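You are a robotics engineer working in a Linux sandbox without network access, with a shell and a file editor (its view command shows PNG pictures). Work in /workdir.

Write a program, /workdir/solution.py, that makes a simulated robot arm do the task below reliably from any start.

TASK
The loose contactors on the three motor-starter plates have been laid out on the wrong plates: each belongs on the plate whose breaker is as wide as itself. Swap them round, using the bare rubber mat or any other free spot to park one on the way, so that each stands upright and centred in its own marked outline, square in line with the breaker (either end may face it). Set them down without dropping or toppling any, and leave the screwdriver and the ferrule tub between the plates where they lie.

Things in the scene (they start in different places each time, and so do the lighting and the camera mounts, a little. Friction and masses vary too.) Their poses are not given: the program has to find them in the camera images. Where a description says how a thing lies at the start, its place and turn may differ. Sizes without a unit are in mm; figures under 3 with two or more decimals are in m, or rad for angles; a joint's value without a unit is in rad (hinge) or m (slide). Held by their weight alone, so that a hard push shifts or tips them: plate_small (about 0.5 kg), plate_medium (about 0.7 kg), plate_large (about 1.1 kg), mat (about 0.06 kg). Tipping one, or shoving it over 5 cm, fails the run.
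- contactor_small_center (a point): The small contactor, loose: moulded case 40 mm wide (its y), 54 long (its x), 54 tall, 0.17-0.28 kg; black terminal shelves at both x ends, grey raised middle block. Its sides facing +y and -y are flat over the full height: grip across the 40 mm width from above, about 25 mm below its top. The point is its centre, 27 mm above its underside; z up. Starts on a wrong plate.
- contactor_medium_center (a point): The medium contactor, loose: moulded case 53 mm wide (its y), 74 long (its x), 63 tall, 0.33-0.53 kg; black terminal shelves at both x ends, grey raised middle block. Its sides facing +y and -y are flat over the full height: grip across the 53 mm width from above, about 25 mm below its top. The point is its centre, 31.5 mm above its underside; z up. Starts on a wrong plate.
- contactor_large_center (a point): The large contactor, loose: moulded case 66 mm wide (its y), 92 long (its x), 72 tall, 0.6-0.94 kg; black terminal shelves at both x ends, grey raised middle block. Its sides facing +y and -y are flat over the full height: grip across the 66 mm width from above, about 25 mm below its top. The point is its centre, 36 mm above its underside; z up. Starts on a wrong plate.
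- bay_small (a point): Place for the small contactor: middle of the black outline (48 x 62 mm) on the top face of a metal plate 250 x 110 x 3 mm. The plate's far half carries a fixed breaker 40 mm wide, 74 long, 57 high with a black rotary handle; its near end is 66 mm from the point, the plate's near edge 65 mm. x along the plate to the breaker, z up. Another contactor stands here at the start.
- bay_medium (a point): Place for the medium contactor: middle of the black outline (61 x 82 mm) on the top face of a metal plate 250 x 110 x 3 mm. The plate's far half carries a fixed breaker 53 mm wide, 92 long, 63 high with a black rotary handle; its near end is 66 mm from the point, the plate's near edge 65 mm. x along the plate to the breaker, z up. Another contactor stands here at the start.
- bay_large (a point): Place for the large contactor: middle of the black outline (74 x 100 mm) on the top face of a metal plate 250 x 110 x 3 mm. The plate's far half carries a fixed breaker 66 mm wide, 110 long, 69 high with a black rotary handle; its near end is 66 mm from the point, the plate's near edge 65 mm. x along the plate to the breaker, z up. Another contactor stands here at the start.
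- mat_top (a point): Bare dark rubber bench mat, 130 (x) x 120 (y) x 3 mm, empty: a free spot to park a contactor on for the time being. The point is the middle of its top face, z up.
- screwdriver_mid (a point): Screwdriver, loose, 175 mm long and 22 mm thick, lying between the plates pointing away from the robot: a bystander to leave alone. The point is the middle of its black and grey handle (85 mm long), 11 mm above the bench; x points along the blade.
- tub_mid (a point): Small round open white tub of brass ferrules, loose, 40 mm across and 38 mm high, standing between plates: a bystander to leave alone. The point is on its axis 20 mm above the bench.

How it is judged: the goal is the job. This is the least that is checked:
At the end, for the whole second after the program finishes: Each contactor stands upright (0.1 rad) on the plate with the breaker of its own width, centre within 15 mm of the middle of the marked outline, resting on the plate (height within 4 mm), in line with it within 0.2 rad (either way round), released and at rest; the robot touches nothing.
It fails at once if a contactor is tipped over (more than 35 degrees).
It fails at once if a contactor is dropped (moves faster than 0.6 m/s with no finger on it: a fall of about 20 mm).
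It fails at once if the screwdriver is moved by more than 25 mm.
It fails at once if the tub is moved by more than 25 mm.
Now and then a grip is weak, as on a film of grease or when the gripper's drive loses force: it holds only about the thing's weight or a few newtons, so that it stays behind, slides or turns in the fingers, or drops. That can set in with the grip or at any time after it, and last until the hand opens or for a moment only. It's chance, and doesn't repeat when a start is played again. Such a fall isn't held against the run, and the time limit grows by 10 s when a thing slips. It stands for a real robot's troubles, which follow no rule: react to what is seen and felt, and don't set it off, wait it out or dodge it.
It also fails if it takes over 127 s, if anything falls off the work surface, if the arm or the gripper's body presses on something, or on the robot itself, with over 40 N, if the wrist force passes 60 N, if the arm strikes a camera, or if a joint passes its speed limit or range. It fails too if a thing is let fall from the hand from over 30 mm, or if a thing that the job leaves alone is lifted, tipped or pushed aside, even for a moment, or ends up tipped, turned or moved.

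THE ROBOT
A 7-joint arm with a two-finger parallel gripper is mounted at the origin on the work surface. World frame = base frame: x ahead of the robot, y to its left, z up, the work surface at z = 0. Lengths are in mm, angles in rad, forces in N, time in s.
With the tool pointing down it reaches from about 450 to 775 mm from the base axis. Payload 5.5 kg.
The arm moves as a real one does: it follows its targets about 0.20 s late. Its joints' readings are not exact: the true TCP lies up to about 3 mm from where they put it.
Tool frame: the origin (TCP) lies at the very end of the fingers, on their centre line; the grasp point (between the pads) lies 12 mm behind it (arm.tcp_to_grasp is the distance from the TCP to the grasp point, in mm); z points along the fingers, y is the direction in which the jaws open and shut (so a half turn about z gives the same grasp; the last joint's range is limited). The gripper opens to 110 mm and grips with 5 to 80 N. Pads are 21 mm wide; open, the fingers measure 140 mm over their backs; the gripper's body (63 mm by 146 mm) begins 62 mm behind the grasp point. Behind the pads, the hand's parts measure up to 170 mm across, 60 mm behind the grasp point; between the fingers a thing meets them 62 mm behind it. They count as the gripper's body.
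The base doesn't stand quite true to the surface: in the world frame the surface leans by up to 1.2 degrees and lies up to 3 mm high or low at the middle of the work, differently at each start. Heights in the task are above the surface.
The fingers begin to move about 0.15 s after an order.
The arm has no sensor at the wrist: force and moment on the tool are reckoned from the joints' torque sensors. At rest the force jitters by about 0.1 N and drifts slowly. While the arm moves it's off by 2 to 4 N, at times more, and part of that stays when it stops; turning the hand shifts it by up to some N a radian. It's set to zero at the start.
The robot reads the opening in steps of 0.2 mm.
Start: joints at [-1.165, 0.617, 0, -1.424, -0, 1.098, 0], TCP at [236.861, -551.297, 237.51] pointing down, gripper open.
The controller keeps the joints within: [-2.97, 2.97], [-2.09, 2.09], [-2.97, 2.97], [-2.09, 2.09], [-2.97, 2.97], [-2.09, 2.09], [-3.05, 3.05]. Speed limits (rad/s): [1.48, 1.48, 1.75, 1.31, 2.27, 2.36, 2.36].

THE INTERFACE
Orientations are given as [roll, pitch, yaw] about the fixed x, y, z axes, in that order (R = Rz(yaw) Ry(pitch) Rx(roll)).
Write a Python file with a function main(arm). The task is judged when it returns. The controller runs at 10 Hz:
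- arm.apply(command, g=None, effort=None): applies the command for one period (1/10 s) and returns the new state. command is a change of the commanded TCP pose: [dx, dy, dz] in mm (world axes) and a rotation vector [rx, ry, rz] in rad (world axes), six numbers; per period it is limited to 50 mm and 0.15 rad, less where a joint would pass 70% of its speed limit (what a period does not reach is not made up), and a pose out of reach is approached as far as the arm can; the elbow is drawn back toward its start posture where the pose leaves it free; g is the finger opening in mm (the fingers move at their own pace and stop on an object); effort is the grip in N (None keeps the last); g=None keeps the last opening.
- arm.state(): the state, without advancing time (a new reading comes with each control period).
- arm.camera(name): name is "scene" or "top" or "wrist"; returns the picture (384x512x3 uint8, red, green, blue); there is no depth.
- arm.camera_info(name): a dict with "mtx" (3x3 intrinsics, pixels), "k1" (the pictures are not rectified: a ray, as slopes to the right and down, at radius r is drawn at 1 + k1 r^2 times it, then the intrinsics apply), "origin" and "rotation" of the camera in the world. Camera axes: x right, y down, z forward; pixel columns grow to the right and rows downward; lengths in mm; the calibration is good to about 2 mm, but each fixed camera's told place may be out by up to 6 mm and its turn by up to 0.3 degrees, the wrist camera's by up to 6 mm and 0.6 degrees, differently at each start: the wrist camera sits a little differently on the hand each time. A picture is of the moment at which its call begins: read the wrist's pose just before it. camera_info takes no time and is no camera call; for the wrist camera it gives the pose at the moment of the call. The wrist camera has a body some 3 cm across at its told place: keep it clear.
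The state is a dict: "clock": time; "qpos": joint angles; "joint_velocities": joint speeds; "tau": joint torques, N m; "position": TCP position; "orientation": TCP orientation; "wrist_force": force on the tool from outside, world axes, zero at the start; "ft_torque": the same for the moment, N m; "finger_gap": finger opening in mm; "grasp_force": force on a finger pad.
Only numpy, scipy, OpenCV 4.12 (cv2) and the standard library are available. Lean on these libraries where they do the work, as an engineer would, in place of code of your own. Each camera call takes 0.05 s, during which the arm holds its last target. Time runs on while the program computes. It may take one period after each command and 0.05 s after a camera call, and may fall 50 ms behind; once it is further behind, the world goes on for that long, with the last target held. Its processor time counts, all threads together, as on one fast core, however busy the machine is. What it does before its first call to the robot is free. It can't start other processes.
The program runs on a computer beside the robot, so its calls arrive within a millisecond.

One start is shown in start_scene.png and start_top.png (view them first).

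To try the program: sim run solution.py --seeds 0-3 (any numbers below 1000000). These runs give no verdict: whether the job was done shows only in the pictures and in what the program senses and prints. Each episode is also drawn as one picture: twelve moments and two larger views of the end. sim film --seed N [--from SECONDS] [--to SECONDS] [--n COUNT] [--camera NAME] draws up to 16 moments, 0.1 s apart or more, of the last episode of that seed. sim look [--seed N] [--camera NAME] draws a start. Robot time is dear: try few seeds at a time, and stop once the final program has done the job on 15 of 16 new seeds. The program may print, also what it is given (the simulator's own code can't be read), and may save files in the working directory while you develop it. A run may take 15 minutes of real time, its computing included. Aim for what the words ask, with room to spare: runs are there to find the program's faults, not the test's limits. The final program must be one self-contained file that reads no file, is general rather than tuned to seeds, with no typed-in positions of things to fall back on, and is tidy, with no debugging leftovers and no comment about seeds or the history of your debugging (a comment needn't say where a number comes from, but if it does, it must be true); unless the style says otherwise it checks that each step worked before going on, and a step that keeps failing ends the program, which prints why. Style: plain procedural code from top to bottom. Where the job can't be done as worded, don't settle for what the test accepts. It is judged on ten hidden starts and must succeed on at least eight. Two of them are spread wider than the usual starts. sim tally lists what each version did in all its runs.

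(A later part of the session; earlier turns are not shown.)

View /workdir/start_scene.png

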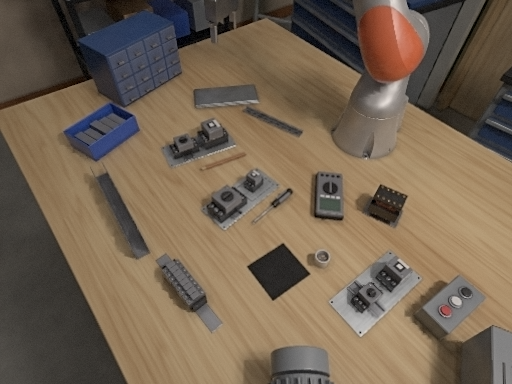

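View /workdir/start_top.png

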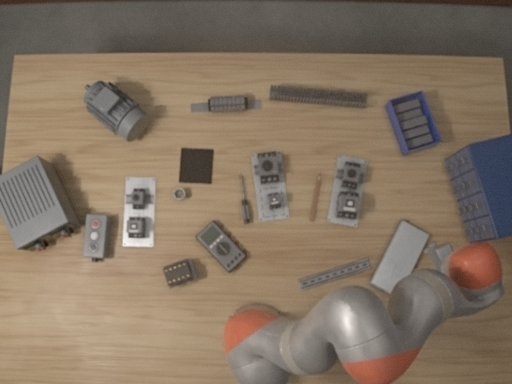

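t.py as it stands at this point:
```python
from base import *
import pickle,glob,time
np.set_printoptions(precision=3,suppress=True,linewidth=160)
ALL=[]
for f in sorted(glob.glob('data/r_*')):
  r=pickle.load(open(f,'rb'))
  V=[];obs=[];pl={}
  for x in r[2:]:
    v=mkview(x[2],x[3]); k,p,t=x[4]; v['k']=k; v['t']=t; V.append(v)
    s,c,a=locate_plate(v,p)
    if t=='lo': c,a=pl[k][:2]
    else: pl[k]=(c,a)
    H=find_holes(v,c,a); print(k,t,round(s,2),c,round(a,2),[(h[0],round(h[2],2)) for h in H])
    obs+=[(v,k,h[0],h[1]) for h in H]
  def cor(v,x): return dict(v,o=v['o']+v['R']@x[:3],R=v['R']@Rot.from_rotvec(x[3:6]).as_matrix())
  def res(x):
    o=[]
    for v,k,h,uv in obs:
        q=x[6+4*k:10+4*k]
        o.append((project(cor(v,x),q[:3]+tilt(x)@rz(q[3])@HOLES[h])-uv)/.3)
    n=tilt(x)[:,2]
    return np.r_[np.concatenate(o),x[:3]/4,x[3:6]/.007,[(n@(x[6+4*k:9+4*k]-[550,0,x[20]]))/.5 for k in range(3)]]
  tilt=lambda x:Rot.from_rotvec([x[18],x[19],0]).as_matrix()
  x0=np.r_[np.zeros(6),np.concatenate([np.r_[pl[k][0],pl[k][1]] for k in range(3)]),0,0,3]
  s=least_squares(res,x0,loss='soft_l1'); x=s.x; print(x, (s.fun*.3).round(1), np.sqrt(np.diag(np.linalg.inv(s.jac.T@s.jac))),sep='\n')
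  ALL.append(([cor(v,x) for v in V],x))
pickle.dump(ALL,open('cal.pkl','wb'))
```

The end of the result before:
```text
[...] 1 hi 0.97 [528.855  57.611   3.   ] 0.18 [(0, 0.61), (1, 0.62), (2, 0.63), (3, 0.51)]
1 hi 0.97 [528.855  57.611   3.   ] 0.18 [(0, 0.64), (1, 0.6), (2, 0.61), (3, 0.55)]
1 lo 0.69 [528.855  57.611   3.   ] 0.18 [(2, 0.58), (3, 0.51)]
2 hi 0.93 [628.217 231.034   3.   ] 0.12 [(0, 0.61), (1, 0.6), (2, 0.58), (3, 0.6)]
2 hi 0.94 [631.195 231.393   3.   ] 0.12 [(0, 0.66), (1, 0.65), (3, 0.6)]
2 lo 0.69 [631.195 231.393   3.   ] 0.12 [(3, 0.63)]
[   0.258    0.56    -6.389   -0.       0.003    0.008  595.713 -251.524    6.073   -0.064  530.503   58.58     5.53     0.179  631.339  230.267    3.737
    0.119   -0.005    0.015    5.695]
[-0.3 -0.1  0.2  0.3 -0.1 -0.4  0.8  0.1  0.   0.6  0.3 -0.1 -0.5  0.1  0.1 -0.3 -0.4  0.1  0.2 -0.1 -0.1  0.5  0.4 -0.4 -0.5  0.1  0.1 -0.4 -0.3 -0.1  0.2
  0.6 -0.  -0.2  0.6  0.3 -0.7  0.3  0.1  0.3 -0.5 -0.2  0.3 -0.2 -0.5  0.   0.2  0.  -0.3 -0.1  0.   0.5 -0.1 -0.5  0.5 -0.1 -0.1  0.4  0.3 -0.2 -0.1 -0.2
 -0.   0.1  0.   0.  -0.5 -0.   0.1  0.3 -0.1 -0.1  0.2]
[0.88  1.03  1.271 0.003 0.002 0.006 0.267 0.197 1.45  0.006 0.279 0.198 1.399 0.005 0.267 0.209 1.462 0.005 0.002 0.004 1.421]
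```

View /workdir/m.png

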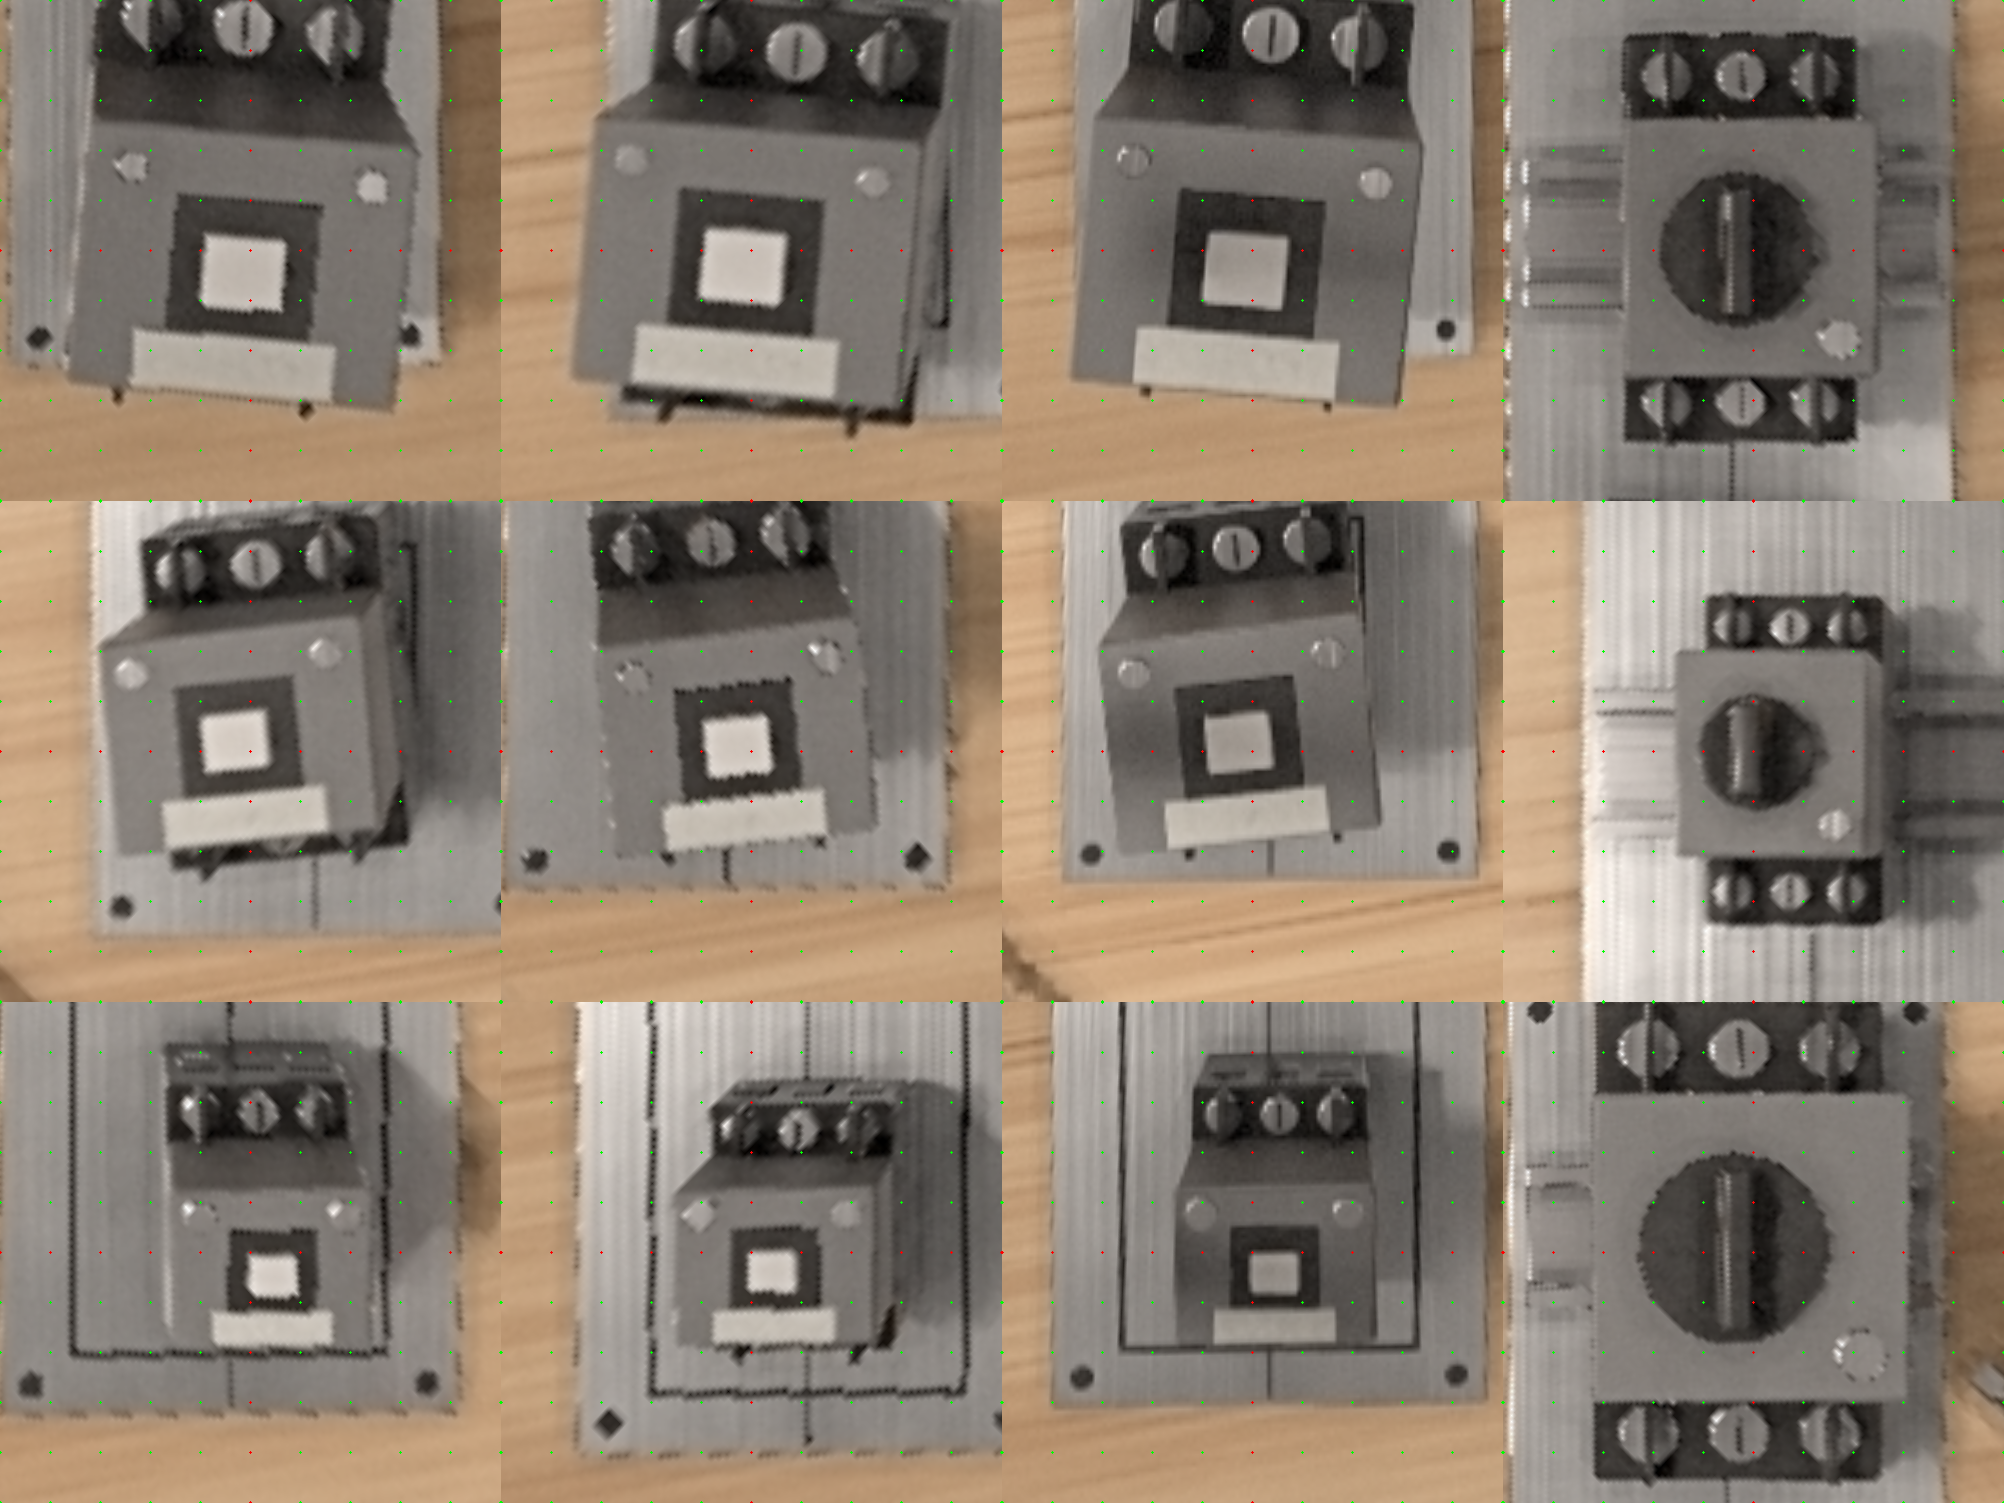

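```bash
cd /workdir; python3 - <<'E'
s=open('t.py').read()
s=s.replace("; print(k,t,round(s,2),c,round(a,2),[(h[0],round(h[2],2)) for h in H])","").replace("pickle.dump(ALL","#")
for name,a,b in [('aspect',"@HOLES[h]","@(HOLES[h]*[1,1+x[21],1])"),('focal',"dict(v,o=","dict(v,K=v['K']*[[1+x[21],1,1],[1,1+x[21],1],[1,1,1]],o="),('k1',"dict(v,o=","dict(v,k1=v['k1']+x[21],o=")]:
    print(name)
    exec(s.replace(a,b).replace("0,0,3]","0,0,3,0]").replace("print(x, (s.fun*.3).round(1), np.sqrt(np.diag(np.linalg.inv(s.jac.T@s.jac))),sep='\\n')","print(x[:6],x[18:],s.fun.std()*.3)"))
E
```

```text
aspect
[-1.08  -4.551 -3.902  0.001  0.    -0.002] [ 0.014 -0.003  3.095 -0.013] 0.12291630879898592
[-0.601 -0.466  0.394  0.003  0.006  0.004] [ 0.007 -0.018  1.808 -0.012] 0.09804363294047201
[-0.198  1.973 -6.04   0.003  0.003  0.009] [-0.004  0.012  6.239 -0.011] 0.11522708151464979
focal
Traceback (most recent call last):
KeyError: 'replace'

The above exception was the direct cause of the following exception:

Traceback (most recent call last):
  File "<stdin>", line 5, in <module>
AttributeError: replace
```

```bash
cd /workdir; cat > solution.py <<'E'
"""Put each of three loose contactors on the plate whose breaker is as wide as itself.

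The top camera gives the rough layout. Wrist pictures of the plates' corner holes give the
plates' poses, the lean of the bench and the wrist camera's true mounting. The small contactor
is parked, the other two follow it round, and every grip and set-down is checked.

Units are mm, rad and N. A pose is a 4x4 matrix in the bench frame (z = 0 on the surface).
A contactor's pose is that of the middle of its underside.
"""
import cv2
import numpy as np
from scipy.optimize import least_squares
from scipy.spatial.transform import Rotation

NAMES = ["small", "medium", "large"]
CONTACTOR = [(54, 40, 54), (74, 53, 63), (92, 66, 72)]      # length, width, height
BREAKER = [(74, 40, 57), (92, 53, 63), (110, 66, 69)]
PLATE_TOP = 3
BAY_X = -60                  # middle of the outline, from the middle of the plate
BREAKER_NEAR_X = BAY_X + 66
HANDLE_HEIGHT = 18           # allowance above a breaker's case
HOLES = np.array([[117, 47, 0], [117, -47, 0], [-117, 47, 0], [-117, -47, 0.0]])

REACH = (445, 760)
SURVEY_Z = 190
LOOK_Z = 120
CARRY_Z = 52                 # underside of a carried contactor: clears the tub and the tools
CLEARANCE = 18
GRIP_DEPTH = 25
GRIP_FORCE = 60
FINGER_PLAY = 22             # opening beyond the contactor's width
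TOUCH_FORCE = 5
MATCH_OK = 0.7
ATTEMPTS = 4

MAP_CENTRE, MAP_HALF, MAP_STEP = (550, 0), (400, 720), 4

# What has been learnt about the cell; "tool" is the commanded tool pose.
cell = {"bench": np.eye(4), "mount": np.eye(4)}


# ---------------------------------------------------------------- geometry

def pose(x=0, y=0, z=0, yaw=0, pitch=0, roll=0):
    T = np.eye(4)
    T[:3, :3] = Rotation.from_euler("xyz", [roll, pitch, yaw]).as_matrix()
    T[:3, 3] = x, y, z
    return T


def inv(T):
    return np.linalg.inv(T)


def transform(T, points):
    return np.asarray(points) @ T[:3, :3].T + T[:3, 3]


def yaw_of(T):
    return np.arctan2(T[1, 0], T[0, 0])


def lean_of(T):
    return np.arccos(min(1, T[2, 2]))


def raised(T, dz):
    return pose(z=dz) @ T


def wrap(angle, period):
    return (angle + period / 2) % period - period / 2


def grid(half, step):
    axes = [np.arange(-round(h / step), round(h / step) + 1) * step for h in half]
    return np.meshgrid(*axes, indexing="ij")


DOWN = pose(yaw=np.pi, roll=np.pi)      # tool pointing down, wrist camera on the +x side


# ---------------------------------------------------------------- pictures

def snap(arm, name="wrist"):
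    info = arm.camera_info(name)
    tool = tool_pose(arm.state())
    rgb = arm.camera(name).astype(np.float32)
    camera = inv(cell["bench"]) @ pose(*info["origin"], *info["rotation"][::-1])
    return {"rgb": rgb, "grey": cv2.cvtColor(rgb, cv2.COLOR_RGB2GRAY), "tool": tool,
            "K": np.array(info["mtx"]), "k1": info["k1"],
            "pose": camera @ cell["mount"] if name == "wrist" else camera}


def project(view, points):
    p = transform(inv(view["pose"]), points)
    slope = p[..., :2] / p[..., 2:]
    slope *= 1 + view["k1"] * (slope ** 2).sum(-1, keepdims=True)
    return slope * np.diag(view["K"])[:2] + view["K"][:2, 2]


def rectify(view, image, T, half, step):
    """The image as it lies in the xy plane of pose T: rows along x, columns along y."""
    x, y = grid(half, step)
    pixels = project(view, transform(T, np.dstack([x, y, 0 * x])))
    return cv2.remap(image, pixels.astype(np.float32), None, cv2.INTER_LINEAR,
                     borderMode=cv2.BORDER_REPLICATE)


def blur(image, sigma):
    return cv2.GaussianBlur(image, (0, 0), sigma)


def not_wood(view):
    """0 on the warm-coloured bench, 1 on grey things."""
    red, _, blue = cv2.split(blur(view["rgb"], 0.6))
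    warmth = (red - blue) / (red + blue + 10)
    wood = np.median(warmth[warmth > 0.1])
    return np.clip((0.8 - warmth / wood) / 0.4, 0, 1)


def box(x, y, half_x, half_y, step):
    """A rectangle with edges as soft as the sampling step."""
    return (np.clip((half_x - abs(x)) / step + 0.5, 0, 1)
            * np.clip((half_y - abs(y)) / step + 0.5, 0, 1)).astype(np.float32)


def disc(x, y, radius, step):
    return np.clip((radius - np.hypot(x, y)) / step + 0.5, 0, 1).astype(np.float32)


def match(view, image, template, step, T, reach, turns):
    """Best score and pose of a flat template within reach of T, trying the given turns."""
    margin = round(reach / step)
    half = [(n // 2 + margin) * step for n in template.shape]
    best = -1, T
    for turn in turns:
        turned = T @ pose(yaw=turn)
        scores = cv2.matchTemplate(rectify(view, image, turned, half, step), template,
                                   cv2.TM_CCOEFF_NORMED)
        _, score, _, (col, row) = cv2.minMaxLoc(scores)
        if score > best[0]:
            best = score, turned @ pose((row - margin) * step, (col - margin) * step)
    return best


# ---------------------------------------------------------------- layout from the top camera

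def map_position(row, col):
    return np.array([row, col]).T * MAP_STEP + np.subtract(MAP_CENTRE, MAP_HALF)


def best_places(score_at, turns, count):
    """Poses of the highest separate peaks of a map score that depends on the turn."""
    x, y = grid((160, 160), MAP_STEP)
    scores = np.array([score_at(x * np.cos(a) + y * np.sin(a), y * np.cos(a) - x * np.sin(a))
                       for a in turns])
    best = scores.max(0)
    radius = np.linalg.norm(map_position(*np.indices(best.shape)), axis=-1).T
    best[(radius < 380) | (radius > 860)] = -9
    places = []
    for _ in range(count):
        row, col = np.unravel_index(best.argmax(), best.shape)
        places.append(pose(*map_position(row, col), PLATE_TOP, turns[scores[:, row, col].argmax()]))
        cv2.circle(best, (int(col), int(row)), 100 // MAP_STEP, -9, -1)
    return places


def local_mean(image, mask):
    return cv2.filter2D(image, -1, (mask / mask.sum()).astype(np.float32))


def read_layout(arm):
    """Rough poses of the plates and the mat, and a map of what is not bare bench."""
    view = snap(arm, "top")
    frame = pose(*MAP_CENTRE, 8)
    things = rectify(view, not_wood(view), frame, MAP_HALF, MAP_STEP)
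    rgb = rectify(view, view["rgb"], frame, MAP_HALF, MAP_STEP)
    light = np.log(rgb.mean(2) + 10)
    dark = np.clip((np.median(light) - light - 0.5) / 0.4, 0, 1)
    things = np.maximum(things, dark)
    grey = things * (rgb[..., 2] < 1.25 * rgb[..., 0] + 5)
    detail = grey * np.clip(abs(light - blur(light, 3)) / 0.15, 0, 1)

    def plate_score(x, y):
        plate = box(x, y, 125, 55, MAP_STEP)
        return (local_mean(grey, 2 * plate - box(x, y, 108, 40, MAP_STEP))
                - local_mean(things, box(x, y, 141, 71, MAP_STEP) - plate)
                + 0.5 * local_mean(detail, box(abs(x + 5) - 55, y, 35, 28, MAP_STEP)))

    def mat_score(x, y):
        mat = box(x, y, 62, 62, MAP_STEP)
        return local_mean(dark, mat) - local_mean(dark, box(x, y, 78, 78, MAP_STEP) - mat)

    plates = best_places(plate_score, np.arange(-1.0, 1.01, 0.08), 3)
    mat = best_places(mat_score, np.arange(-0.8, 0.8, 0.1), 1)[0]
    return sorted(plates, key=lambda T: np.arctan2(T[1, 3], T[0, 3])), mat, things


# ---------------------------------------------------------------- plates from the wrist camera

def find_holes(view, plate):
    """(hole number, pixel) of each corner hole in sight: a dark dot in a bright ring."""
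    ring = cv2.circle(np.zeros((23, 23), np.uint8), (11, 11), 10, 1, 1)
    found = []
    for number, hole in enumerate(HOLES):
        T = plate @ pose(*hole)
        patch = rectify(view, view["grey"], T, (14, 14), 0.5)
        rim = cv2.erode(blur(patch, 1), ring)
        contrast = (rim - blur(patch, 2)) / (rim + 10)
        _, depth, _, (col, row) = cv2.minMaxLoc(contrast[11:-11, 11:-11])
        if depth > 0.35:
            dot = 0.85 * rim[row + 11, col + 11] - patch[row + 3:row + 20, col + 3:col + 20]
            m = cv2.moments(np.clip(dot, 0, None))
            x, y = row + 3 + m["m01"] / m["m00"], col + 3 + m["m10"] / m["m00"]
            found.append((number, project(view, transform(T, [x / 2 - 14, y / 2 - 14, 0]))))
    return found


def sight_plate(view, plate):
    """The plate's pose as this picture has it, and the holes seen in it."""
    x, y = grid((135, 63), 3)
    score, seen = match(view, not_wood(view), box(x, y, 125, 55, 3), 3, plate, 45,
                        np.arange(-0.15, 0.151, 0.025))
    return (seen, find_holes(view, seen)) if score > 0.6 else (plate, [])


def adjust(sightings, plates):
    """Fit camera mounting, bench plane and plate poses to all the holes seen."""
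    def unpack(p):
        return (pose(*p[:6]), pose(550, 0, p[6], 0, p[7], p[8]) @ pose(-550),
                [pose(x, y, PLATE_TOP, yaw) for x, y, yaw in p[9:].reshape(-1, 3)])

    def errors(p):
        mount, bench, poses = unpack(p)
        pixels = [project(dict(view, pose=view["pose"] @ mount),
                          transform(bench @ poses[k], HOLES[[n for n, _ in holes]]))
                  - [pixel for _, pixel in holes] for k, view, holes in sightings]
        spread = [4, 4, 4, 0.007, 0.007, 0.007, 3, 0.015, 0.015]
        return np.r_[np.vstack(pixels).ravel() / 0.25, p[:9] / spread]

    start = np.r_[np.zeros(9), np.ravel([[T[0, 3], T[1, 3], yaw_of(T)] for T in plates])]
    fit = least_squares(errors, start, loss="soft_l1", x_scale="jac", max_nfev=40)
    misfit = 0.25 * np.median(abs(fit.fun[:-9]))
    if misfit > 0.6:
        raise RuntimeError(f"the plates' holes fit no better than {misfit:.1f} pixels")
    return unpack(fit.x)


# ---------------------------------------------------------------- breakers and contactors

def breaker_face(size, step):
    length, width, _ = BREAKER[size]
    x, y = grid((0.26 * length, 0.46 * width), step)
    return (0.5 * disc(x + 0.19 * length, y + 0.3 * width, 0.08 * width, step)
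            - disc(x, y, 0.29 * width, step))


def breaker_scores(view, plate):
    return [match(view, view["grey"], breaker_face(size, 1), 1,
                  plate @ pose(BREAKER_NEAR_X + length / 2, 0, height), 3, [0])[0]
            for size, (length, _, height) in enumerate(BREAKER)]


def contactor_face(size, step):
    """Top of the raised block: a pale button in a dark window, a label and two screws."""
    length, width, _ = CONTACTOR[size]
    x, y = grid((0.27 * length, 0.46 * width), step)
    face = (-0.6 * box(x, y, 0.15 * length, 0.22 * width, step)
            + 1.4 * box(x, y, 0.08 * length, 0.125 * width, step)
            + 0.8 * box(x + 0.225 * length, y, 0.065 * length, 0.3 * width, step)
            + 0.4 * disc(x - 0.2 * length, abs(y) - 0.37 * width, 3.2, step))
    return face, np.dstack([x, y, 0 * x])


def refine(views, size, T, free):
    """Fit the face pattern over the chosen freedoms (indices into pose()); score and pose."""
    face, points = contactor_face(size, CONTACTOR[size][1] / 40)
    face = blur(face, 0.7)
    face = (face - face.mean()) / face.std()
    top = pose(z=CONTACTOR[size][2])
    images = [blur(view["grey"], 0.8) for view in views]
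    unit = np.array([1, 1, 1, 0.04, 0.08, 0.08])

    def moved(p):
        change = np.zeros(6)
        change[free] = p
        return T @ top @ pose(*(change * unit))

    def errors(p):
        spots = transform(moved(p - 10), points)
        seen = [cv2.remap(image, project(view, spots).astype(np.float32), None, cv2.INTER_LINEAR)
                for view, image in zip(views, images)]
        return np.ravel([(s - s.mean()) / (s.std() + 1) - face for s in seen])

    # The parameters are offset by 10 so that the relative step is a usable fraction of a pixel.
    fit = least_squares(errors, np.full(len(free), 10.0), diff_step=0.02, max_nfev=15, ftol=1e-3)
    return 1 - np.mean(fit.fun ** 2) / 2, moved(fit.x - 10) @ inv(top)


def find_contactor(view, size, near, reach, turns):
    """Score and pose of an upright contactor of this size within reach of a pose."""
    _, width, height = CONTACTOR[size]
    step = width / 30
    face, _ = contactor_face(size, step)
    _, top = match(view, blur(view["grey"], 0.7), face, step, raised(near, height), reach, turns)
    return refine([view], size, raised(top, -height), [0, 1, 3])


def either_way(span):
    turns = np.arange(-span, span + 0.01, 0.1)
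    return np.r_[turns, turns + np.pi]


# ---------------------------------------------------------------- motion

def tool_pose(state):
    return inv(cell["bench"]) @ pose(*state["position"], *state["orientation"][::-1])


def difference(start, end):
    turn = Rotation.from_matrix(end[:3, :3] @ start[:3, :3].T).as_rotvec()
    return np.r_[end[:3, 3] - start[:3, 3], turn]


def command(arm, target, **gripper):
    change = difference(cell["bench"] @ cell["tool"], cell["bench"] @ target)
    cell["tool"] = target
    return arm.apply(change, **gripper)


def settle(arm):
    for period in range(15):
        state = command(arm, cell["tool"])
        if period >= 2 and abs(np.array(state["joint_velocities"])).max() < 0.01:
            break
    return state


def between(start, end, share):
    change = difference(start, end) * share
    T = pose(*(start[:3, 3] + change[:3]))
    T[:3, :3] = Rotation.from_rotvec(change[3:]).as_matrix() @ start[:3, :3]
    return T


def arc(start, end, bulge=0):
    """Close-set poses from start to end, swinging round the base so as to stay within reach."""
    (r0, a0), (r1, a1) = [(np.hypot(*T[:2, 3]), np.arctan2(T[1, 3], T[0, 3])) for T in (start, end)]
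    path = []
    for share in np.linspace(0, 1, 41):
        T = between(start, end, share)
        radius = r0 + share * (r1 - r0) + bulge * np.sin(np.pi * share)
        radius = np.clip(radius, min(REACH[0], r0, r1), max(REACH[1], r0, r1))
        angle = a0 + share * (a1 - a0)
        T[:2, 3] = radius * np.cos(angle), radius * np.sin(angle)
        path.append(T)
    return path


def paced(path, speed):
    """One pose per control period along the path, starting and stopping gently."""
    steps = [difference(a, b) for a, b in zip(path, path[1:])]
    time = np.cumsum([0] + [max(np.linalg.norm(d[:3]) / speed, np.linalg.norm(d[3:]) / 1.1, 1e-6)
                            for d in steps])
    count = int(np.ceil(time[-1] * 10))
    pace = np.convolve(np.ones(count), np.ones(3))
    for at in np.interp(np.cumsum(pace) / pace.sum() * time[-1], time, np.arange(len(path))):
        k = min(int(at), len(path) - 2)
        yield between(path[k], path[k + 1], at - k)


def arrive(arm):
    """Come to rest, making up any part of the way that the controller cut short."""
    target = cell["tool"]
    for _ in range(3):
        reached = tool_pose(settle(arm))
        miss = difference(reached, target)
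        if np.linalg.norm(miss[:3]) < 1 and np.linalg.norm(miss[3:]) < 0.01:
            return
        cell["tool"] = reached
        for T in paced([reached, target], 120):
            command(arm, T)
    raise RuntimeError(f"the arm cannot reach {target[:3, 3].round()}")


def travel(arm, target, gap=None):
    """Move the empty hand, first rising above the parts."""
    path = [cell["tool"]]
    if path[0][2, 3] < LOOK_Z - 1:
        path.append(raised(path[0], LOOK_Z - path[0][2, 3]))
        for T in paced(path, 170):
            command(arm, T)
    for T in paced(arc(path[-1], target), 300):
        command(arm, T, g=gap)
    arrive(arm)


def facing_out(T):
    """The same place, turned half round if need be so that x points away from the robot."""
    outward = T[:2, 0] @ (T[:2, 3] / np.hypot(*T[:2, 3]) + [1, 0])
    return T if outward > 0 else T @ pose(yaw=np.pi)


def hover(T, height, back=0):
    """Tool pose upright over a place, drawn in or out to where the arm can reach."""
    xy = transform(T, [-back, 0, 0])[:2]
    xy *= np.clip(np.hypot(*xy), *REACH) / np.hypot(*xy)
    return pose(*xy, height, yaw_of(T)) @ DOWN


def set_fingers(arm, gap):
    """Open or shut the fingers and wait until they have stopped."""
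    last = None
    for period in range(25):
        state = command(arm, cell["tool"], g=gap, effort=GRIP_FORCE)
        if period >= 3 and abs(state["finger_gap"] - last) < 0.3:
            break
        last = state["finger_gap"]
    return state["finger_gap"]


def push_up(state):
    return state["wrist_force"][2]


# ---------------------------------------------------------------- survey

def survey(arm, rough_plates):
    """Calibrate on the plates; their poses and the contactors' poses, both by size."""
    plates, sightings = list(rough_plates), []
    for k in range(3):
        angles = [(0.8, 0), (-0.8, 0)] if k != 1 else [(-0.8, 0), (0, -0.25), (0.8, 0)]
        spare = [(0.4, 0), (-0.4, 0)]
        for turn, tilt in angles + spare:
            seen = [n for plate, _, holes in sightings if plate == k for n, _ in holes]
            enough = len(seen) >= 5 and len(set(seen)) >= 3
            if enough and (turn, tilt) in spare:
                break
            travel(arm, hover(plates[k] @ pose(yaw=turn) @ pose(y=-17), SURVEY_Z, 25) @ pose(pitch=-tilt))
            view = snap(arm)
            plates[k], holes = sight_plate(view, plates[k])
            if holes:
                sightings.append((k, view, holes))
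        else:
            if not enough:
                raise RuntimeError(f"no plate's holes to be seen at {plates[k][:2, 3].round()}")

    mount, bench, plates = adjust(sightings, plates)
    cell.update(mount=mount, bench=bench, tool=inv(bench) @ cell["tool"])

    breaker_fit, contactor_fit, found = np.zeros((3, 3)), np.zeros((3, 3)), {}
    for k, view, _ in sightings:
        view["pose"] = inv(bench) @ view["pose"] @ mount
        breaker_fit[k] = np.maximum(breaker_fit[k], breaker_scores(view, plates[k]))
        for size in range(3):
            if contactor_fit[k].max() < 0.85 or size == contactor_fit[k].argmax():
                score, T = find_contactor(view, size, plates[k] @ pose(BAY_X), 25, either_way(0.5))
                if score > contactor_fit[k, size]:
                    contactor_fit[k, size], found[k, size] = score, T
    plate_of, lies_on = breaker_fit.argmax(0), contactor_fit.argmax(0)
    if len(set(plate_of)) < 3 or len(set(lies_on)) < 3:
        raise RuntimeError("cannot tell the three sizes apart")
    return [plates[k] for k in plate_of], [found[k, size] for size, k in enumerate(lies_on)]


def is_clear(view, spot):
    """Whether the place for the small contactor and the fingers is one even surface."""
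    patch = np.log(rectify(view, view["rgb"], spot, (44, 50), 1) + 25)
    return abs(blur(patch, 1) - blur(patch, 7)).max() < 0.2


def find_parking(arm, mat, things, near):
    """The mat if it is bare, otherwise an open piece of bench near the given pose."""
    bearing = np.arctan2(mat[1, 3], mat[0, 3]) / 2
    mat = pose(*mat[:3, 3], bearing + wrap(yaw_of(mat) - bearing, np.pi / 2))
    travel(arm, hover(mat, LOOK_Z + 40))
    view = snap(arm)
    x, y = grid((76, 76), 2)
    score, mat = match(view, -np.log(view["grey"] + 10), box(x, y, 62, 62, 2), 2, mat, 30,
                       np.arange(-0.12, 0.121, 0.04))
    if score > 0.7 and is_clear(view, mat) and REACH[0] - 15 < np.hypot(*mat[:2, 3]) < REACH[1]:
        return mat

    room = MAP_STEP * cv2.distanceTransform((things < 0.3).astype(np.uint8), cv2.DIST_L2, 5)
    xy = map_position(*np.indices(room.shape)).transpose(1, 0, 2)
    radius = np.linalg.norm(xy, axis=-1)
    merit = np.minimum(room, 110) - 0.08 * np.linalg.norm(xy - near[:2, 3], axis=-1)
    merit[(room < 75) | (radius < REACH[0] + 10) | (radius > REACH[1] - 30) | (xy[..., 0] < 300)] = -np.inf
    for _ in range(6):
        best = np.unravel_index(merit.argmax(), merit.shape)
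        if np.isinf(merit[best]):
            break
        spot = pose(*xy[best], 0, np.arctan2(xy[best][1], xy[best][0]) / 2)
        travel(arm, hover(spot, LOOK_Z + 40))
        if is_clear(snap(arm), spot):
            return spot
        merit[np.linalg.norm(xy - xy[best], axis=-1) < 50] = -np.inf
    raise RuntimeError("no free spot to park a contactor on")


# ---------------------------------------------------------------- moving a contactor

def look_for(arm, size, guess):
    """Pose of a contactor that should be at the guess, or has fallen somewhere round it."""
    place = facing_out(pose(*guess[:2, 3], PLATE_TOP, yaw_of(guess)))
    for _ in range(2):
        travel(arm, hover(place, LOOK_Z, 10), gap=110)
        score, T = find_contactor(snap(arm), size, place, 25, either_way(0.3))
        if score > 0.8:
            return T
        for turn in (0, 0.7, -0.7):
            travel(arm, hover(place @ pose(yaw=turn), SURVEY_Z + 30), gap=110)
            score, T = find_contactor(snap(arm), size, place, 150, either_way(1.5))
            if score > MATCH_OK:
                break
        else:
            break
        place = facing_out(T)
    raise RuntimeError(f"the {NAMES[size]} contactor is not standing anywhere near {place[:2, 3].round()}")


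def holding(state, size):
    return abs(state["finger_gap"] - CONTACTOR[size][1]) < 4


def see_in_hand(arm, size, held):
    """The contactor's pose in the tool frame, where it was last known as held; None if unseen."""
    view = snap(arm)
    score, T = refine([view], size, view["tool"] @ held, [0, 1, 2, 4])
    if score < 0.8:
        for drop in (8, 16, 24, 32):
            lower = raised(view["tool"] @ held, -drop)
            _, lower = find_contactor(view, size, lower, 8, [0])
            score, T = max((score, T), refine([view], size, lower, [0, 1, 2, 4]), key=lambda r: r[0])
    return inv(view["tool"]) @ T if score > MATCH_OK else None


def let_go(arm, size):
    width = CONTACTOR[size][1]
    for _ in range(2):
        if set_fingers(arm, width + FINGER_PLAY) > width + FINGER_PLAY / 2:
            return
    raise RuntimeError("the fingers do not open")


def grip(arm, size, T):
    """Close the fingers on the contactor at T; its pose in the tool frame, or None."""
    _, width, height = CONTACTOR[size]
    grasp = facing_out(T) @ pose(z=height - GRIP_DEPTH - arm.tcp_to_grasp) @ DOWN
    above = raised(grasp, GRIP_DEPTH + arm.tcp_to_grasp + 12)
    for target in paced([cell["tool"], above], 150):
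        command(arm, target, g=width + FINGER_PLAY)
    set_fingers(arm, width + FINGER_PLAY)
    rest = push_up(arm.state())
    for target in paced([above, grasp], 60):
        if push_up(command(arm, target)) - rest > 12:
            print(f"the fingers met something beside the {NAMES[size]} contactor")
            return None
    settle(arm)
    set_fingers(arm, 0)
    if not holding(arm.state(), size):
        return None
    return see_in_hand(arm, size, inv(grasp) @ T)


def plan_carry(size, start, end, things, tall):
    """Path of the contactor's underside: low, over bare bench where it can, above what is tall."""
    length, width, _ = CONTACTOR[size]
    x, y = grid((length / 2 + 10, width / 2 + 25), 8)
    footprint = np.c_[x.ravel(), y.ravel(), 0 * x.ravel()]
    plans = []
    for bulge in range(-150, 151, 30):
        path = arc(raised(start, CARRY_Z - start[2, 3]), raised(end, CARRY_Z - end[2, 3]), bulge)
        under = np.array([transform(T, footprint) for T in path])
        need = np.full(len(path), float(CARRY_Z))
        for T, (half_x, half_y), top in tall:
            local = abs(transform(inv(T), under))
            over = ((local[..., 0] < half_x + 5) & (local[..., 1] < half_y + 5)).any(1)
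            need[over] = np.maximum(need[over], top + CLEARANCE)
        strides = np.linalg.norm(np.diff(under.mean(1), axis=0), axis=1)
        along = np.r_[0, np.cumsum(strides)]
        ramps = np.maximum(abs(along - along[:, None]) - 25, 0) * 0.6
        height = (need - ramps).max(1)
        cells = (under[..., 1::-1] - np.subtract(MAP_CENTRE, MAP_HALF)[::-1]) / MAP_STEP
        clutter = cv2.remap(things, cells.astype(np.float32), None, cv2.INTER_LINEAR).mean(1)
        cost = strides @ (1 + 6 * clutter + (height - CARRY_Z) / 15)[1:]
        plans.append((cost, [raised(T, z - CARRY_Z) for T, z in zip(path, height)]))
    return min(plans, key=lambda plan: plan[0])[1]


def carry(arm, size, held, path, speed):
    """Take the held contactor along the path; False as soon as it is out of the fingers."""
    for target in paced([cell["tool"]] + [T @ inv(held) for T in path], speed):
        if not holding(command(arm, target), size):
            return False
    return holding(settle(arm), size)


def set_down(arm, size, held, goal):
    """Lower the contactor until the surface takes its weight."""
    if not carry(arm, size, held, [raised(goal, 5)], 80):
        return
    rest = np.mean([push_up(command(arm, cell["tool"])) for _ in range(2)])
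    for _ in range(25):
        state = command(arm, raised(cell["tool"], -0.6))
        if push_up(state) - rest > TOUCH_FORCE or not holding(state, size):
            command(arm, raised(cell["tool"], 0.6))
            return
    print(f"no surface felt under the {NAMES[size]} contactor")


def transfer(arm, size, T, goal, things, tall):
    """One try at taking the contactor from T to the goal; where it is thought to be afterwards."""
    held = grip(arm, size, T)
    if held is None:
        let_go(arm, size)
        return T
    flip = inv(T) @ facing_out(T)
    path = [P @ flip for P in plan_carry(size, facing_out(T), goal, things, tall)]
    goal = goal @ flip
    if carry(arm, size, held, path[:1], 90) and carry(arm, size, held, path, 220):
        arrive(arm)
        seen = see_in_hand(arm, size, held)
        if seen is not None:
            held = seen
        set_down(arm, size, held, goal)
    last = tool_pose(arm.state()) @ held
    let_go(arm, size)
    return last


def tall_things(plates, contactors, moving):
    """(pose, half sizes, top height) of the breakers and of the contactors that stay put."""
    tall = [(plate @ pose(BREAKER_NEAR_X + length / 2), (length / 2, width / 2),
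             PLATE_TOP + height + HANDLE_HEIGHT)
            for plate, (length, width, height) in zip(plates, BREAKER)]
    return tall + [(contactors[size], (length / 2, width / 2), PLATE_TOP + height)
                   for size, (length, width, height) in enumerate(CONTACTOR) if size != moving]


def offset(T, goal):
    """Distance from the goal, and turn from it whichever end is in front."""
    error = inv(goal) @ T
    return np.hypot(*error[:2, 3]), abs(wrap(yaw_of(error), np.pi))


def move_contactor(arm, size, goal, slack, plates, contactors, things):
    """Bring a contactor to the goal, and see it standing there."""
    for attempt in range(ATTEMPTS + 1):
        T = contactors[size] = look_for(arm, size, contactors[size])
        distance, turn = offset(T, goal)
        if distance < slack and turn < slack / 60:
            print(f"{NAMES[size]} contactor set down {distance:.1f} mm and {turn:.3f} rad off its mark")
            return
        if attempt < ATTEMPTS:
            contactors[size] = transfer(arm, size, T, goal, things, tall_things(plates, contactors, size))
    raise RuntimeError(f"the {NAMES[size]} contactor is still out of place after {ATTEMPTS} tries")


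def swap_contactors(arm):
    cell["tool"] = tool_pose(arm.state())
    rough_plates, mat, things = read_layout(arm)
    plates, contactors = survey(arm, rough_plates)
    bays = [plate @ pose(BAY_X) for plate in plates]

    # With all three on wrong plates, each move frees the bay that the next one needs.
    first = min((1, 2), key=lambda size: offset(contactors[0], bays[size])[0])
    parking = find_parking(arm, mat, things, contactors[0])
    move_contactor(arm, 0, parking, 20, plates, contactors, things)
    for size in (first, 3 - first, 0):
        move_contactor(arm, size, bays[size], 4, plates, contactors, things)


def main(arm):
    try:
        swap_contactors(arm)
        print("all three contactors stand on their own plates")
    except RuntimeError as reason:
        print("stopped:", reason)
E
cat > dbg_tail.py <<'E'

# ---- development logging
import pickle, time, traceback
LOG=dict(views=[],states=[],ev=[])
_main=main
def _wrap(name,show):
    f=globals()[name]
    def g(*a,**k):
        r=f(*a,**k)
        s=show(a,r)
        LOG['ev'].append((ARM.state()['clock'],name,s))
        if s is not None and name in VERB: print('%.1f'%ARM.state()['clock'],name,s)
        return r
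    globals()[name]=g
def _p(T): return None if T is None else (T[:3,3].round(1).tolist(),Rotation.from_matrix(T[:3,:3]).as_euler('xyz').round(3).tolist())
VERB=VERBOSE
_wrap('snap',lambda a,r:LOG['views'].append(dict(r,rgb=r['rgb'].astype(np.uint8),grey=None,t=ARM.state()['clock'])))
_wrap('command',lambda a,r:LOG['states'].append((r,cell['tool'],tool_pose(r))))
_wrap('adjust',lambda a,r:(_p(r[0]),_p(r[1]),[len(s[2]) for s in a[0]]))
_wrap('find_contactor',lambda a,r:(a[1],round(r[0],2),_p(r[1])))
_wrap('refine',lambda a,r:(a[1],round(r[0],2)))
_wrap('breaker_scores',lambda a,r:np.round(r,2).tolist())
_wrap('see_in_hand',lambda a,r:(a[1],LOG['ev'][-1][2],_p(None if r is None else inv(a[2])@r)))
_wrap('is_clear',lambda a,r:(r,_p(a[1])))
_wrap('look_for',lambda a,r:(a[1],LOG['ev'][-1][2]))
_wrap('carry',lambda a,r:None if r else 'LOST')
_wrap('set_down',lambda a,r:(round((tool_pose(ARM.state())@a[2])[2,3]-a[3][2,3],1)))
def main(arm):
    global ARM
    ARM=arm
    try: _main(arm)
    except Exception: traceback.print_exc(); print(traceback.format_exc())
    n='data/run_%d.pkl'%(int(LOG['views'][0]['rgb'].sum())%100000); print(n)
    pickle.dump(LOG,open(n,'wb'))
E
cat > mk.sh <<'E'
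(cat solution.py; echo "VERBOSE='$1'.split()"; cat dbg_tail.py) > dbg.py
E
sh mk.sh "adjust find_contactor breaker_scores see_in_hand is_clear carry set_down"; sim run dbg.py --seeds 1
```

```text
seed 1: ran (49.03 s, 0.72 s of it while the program computed)
  peaks (forces smoothed over 0.04 s; joint_speed as a share of its limit): {'wrist_N': 2.25, 'joint_speed': 0.43}
  printed:
    20.7 adjust (([3.1, -2.1, 0.7], [0.006, 0.006, 0.0]), ([0.0, 0.0, 8.1], [-0.001, 0.013, 0.0]), [4, 4, 3, 3, 4, 3])
    20.7 breaker_scores [0.89, 0.32, 0.49]
    20.7 find_contactor (0, np.float32(0.65), ([497.8, -225.3, 3.0], [0.0, 0.0, 0.254]))
    20.7 find_contactor (1, np.float32(0.95), ([503.8, -223.0, 3.0], [0.0, 0.0, 0.241]))
    20.7 breaker_scores [0.9, 0.39, 0.28]
    20.7 find_contactor (1, np.float32(0.95), ([504.5, -222.2, 3.0], [0.0, 0.0, 0.236]))
    20.8 breaker_scores [0.57, 0.91, 0.42]
    20.8 find_contactor (0, np.float32(0.45), ([467.6, 19.1, 3.0], [0.0, 0.0, 0.142]))
    20.8 find_contactor (1, np.float32(0.74), ([453.6, 11.9, 3.0], [0.0, 0.0, 0.121]))
    20.8 find_contactor (2, np.float32(0.95), ([457.8, 10.2, 3.0], [0.0, 0.0, 0.135]))
    20.8 breaker_scores [0.59, 0.92, 0.35]
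    20.8 find_contactor (2, np.float32(0.95), ([457.3, 9.5, 3.0], [0.0, 0.0, 0.133]))
    20.8 breaker_scores [0.23, 0.62, 0.89]
    20.8 find_contactor (0, np.float32(0.91), ([368.8, 289.6, 3.0], [0.0, 0.0, -0.086]))
    20.8 breaker_scores [0.26, 0.63, 0.91]
    20.8 find_contactor (0, np.float32(0.89), ([369.5, 290.3, 3.0], [0.0, 0.0, -0.094]))
    24.1 is_clear (np.True_, ([527.5, -382.8, 3.0], [0.0, 0.0, -0.26]))
    28.2 find_contactor (0, np.float32(0.84), ([369.0, 290.4, 3.0], [0.0, 0.0, -0.097]))
    31.1 find_contactor (0, np.float32(0.53), ([361.6, 294.0, -5.0], [-0.0, 0.0, -0.092]))
    31.1 find_contactor (0, np.float32(0.54), ([369.0, 300.1, -13.0], [-0.0, 0.0, -0.186]))
    31.1 find_contactor (0, np.float32(0.48), ([361.1, 292.3, -21.0], [-0.0, 0.0, -0.001]))
    31.1 find_contactor (0, np.float32(0.32), ([369.0, 287.9, -29.0], [-0.0, 0.0, -0.093]))
    31.1 see_in_hand (0, (0, np.float32(0.32)), None)
    33.2 find_contactor (0, np.float32(0.84), ([369.3, 291.4, 3.0], [0.0, 0.0, -0.108]))
    36.0 find_contactor (0, np.float32(0.53), ([361.9, 295.2, -5.0], [-0.0, 0.0, -0.103]))
    36.0 find_contactor (0, np.float32(0.51), ([368.6, 300.3, -13.0], [-0.0, 0.0, -0.139]))
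    36.1 find_contactor (0, np.float32(0.48), ([361.8, 293.6, -21.0], [-0.0, 0.0, 0.01]))
    36.1 find_contactor (0, np.float32(0.31), ([370.3, 289.0, -29.0], [-0.0, 0.0, -0.114]))
    36.1 see_in_hand (0, (0, np.float32(0.31)), None)
    38.0 find_contactor (0, np.float32(0.84), ([369.6, 292.4, 3.0], [0.0, 0.0, -0.111]))
    40.9 find_contactor (0, np.float32(0.52), ([362.2, 296.2, -5.0], [-0.0, 0.0, -0.105]))
    40.9 find_contactor (0, np.float32(0.53), ([369.6, 302.2, -13.0], [-0.0, 0.0, -0.195]))
    40.9 find_contactor (0, np.float32(0.47), ([362.1, 294.7, -21.0], [-0.0, 0.0, 0.022]))
    40.9 find_contactor (0, np.float32(0.33), ([370.6, 289.9, -29.0], [-0.0, 0.0, -0.114]))
    40.9 see_in_hand (0, (0, np.float32(0.33)), None)
    42.9 find_contactor (0, np.float32(0.84), ([369.7, 293.4, 3.0], [0.0, 0.0, -0.124]))
    45.7 find_contactor (0, np.float32(0.52), ([362.4, 297.2, -5.0], [-0.0, 0.0, -0.119]))
    45.7 find_contactor (0, np.float32(0.51), ([369.3, 302.3, -13.0], [-0.0, 0.0, -0.154]))
    45.7 find_contactor (0, np.float32(0.48), ([362.2, 295.7, -21.0], [-0.0, 0.0, -0.0]))
    45.8 find_contactor (0, np.float32(0.34), ([369.6, 290.9, -29.0], [-0.0, 0.0, -0.121]))
    45.8 see_in_hand (0, (0, np.float32(0.35)), None)
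    47.7 find_contactor (0, np.float32(0.84), ([370.1, 294.4, 3.0], [0.0, 0.0, -0.126]))
    stopped: the small contactor is still out of place after 4 tries
    data/run_84040.pkl
seed 1 drawn, picture: /workdir/pics/film_10_1.png
1 run
```

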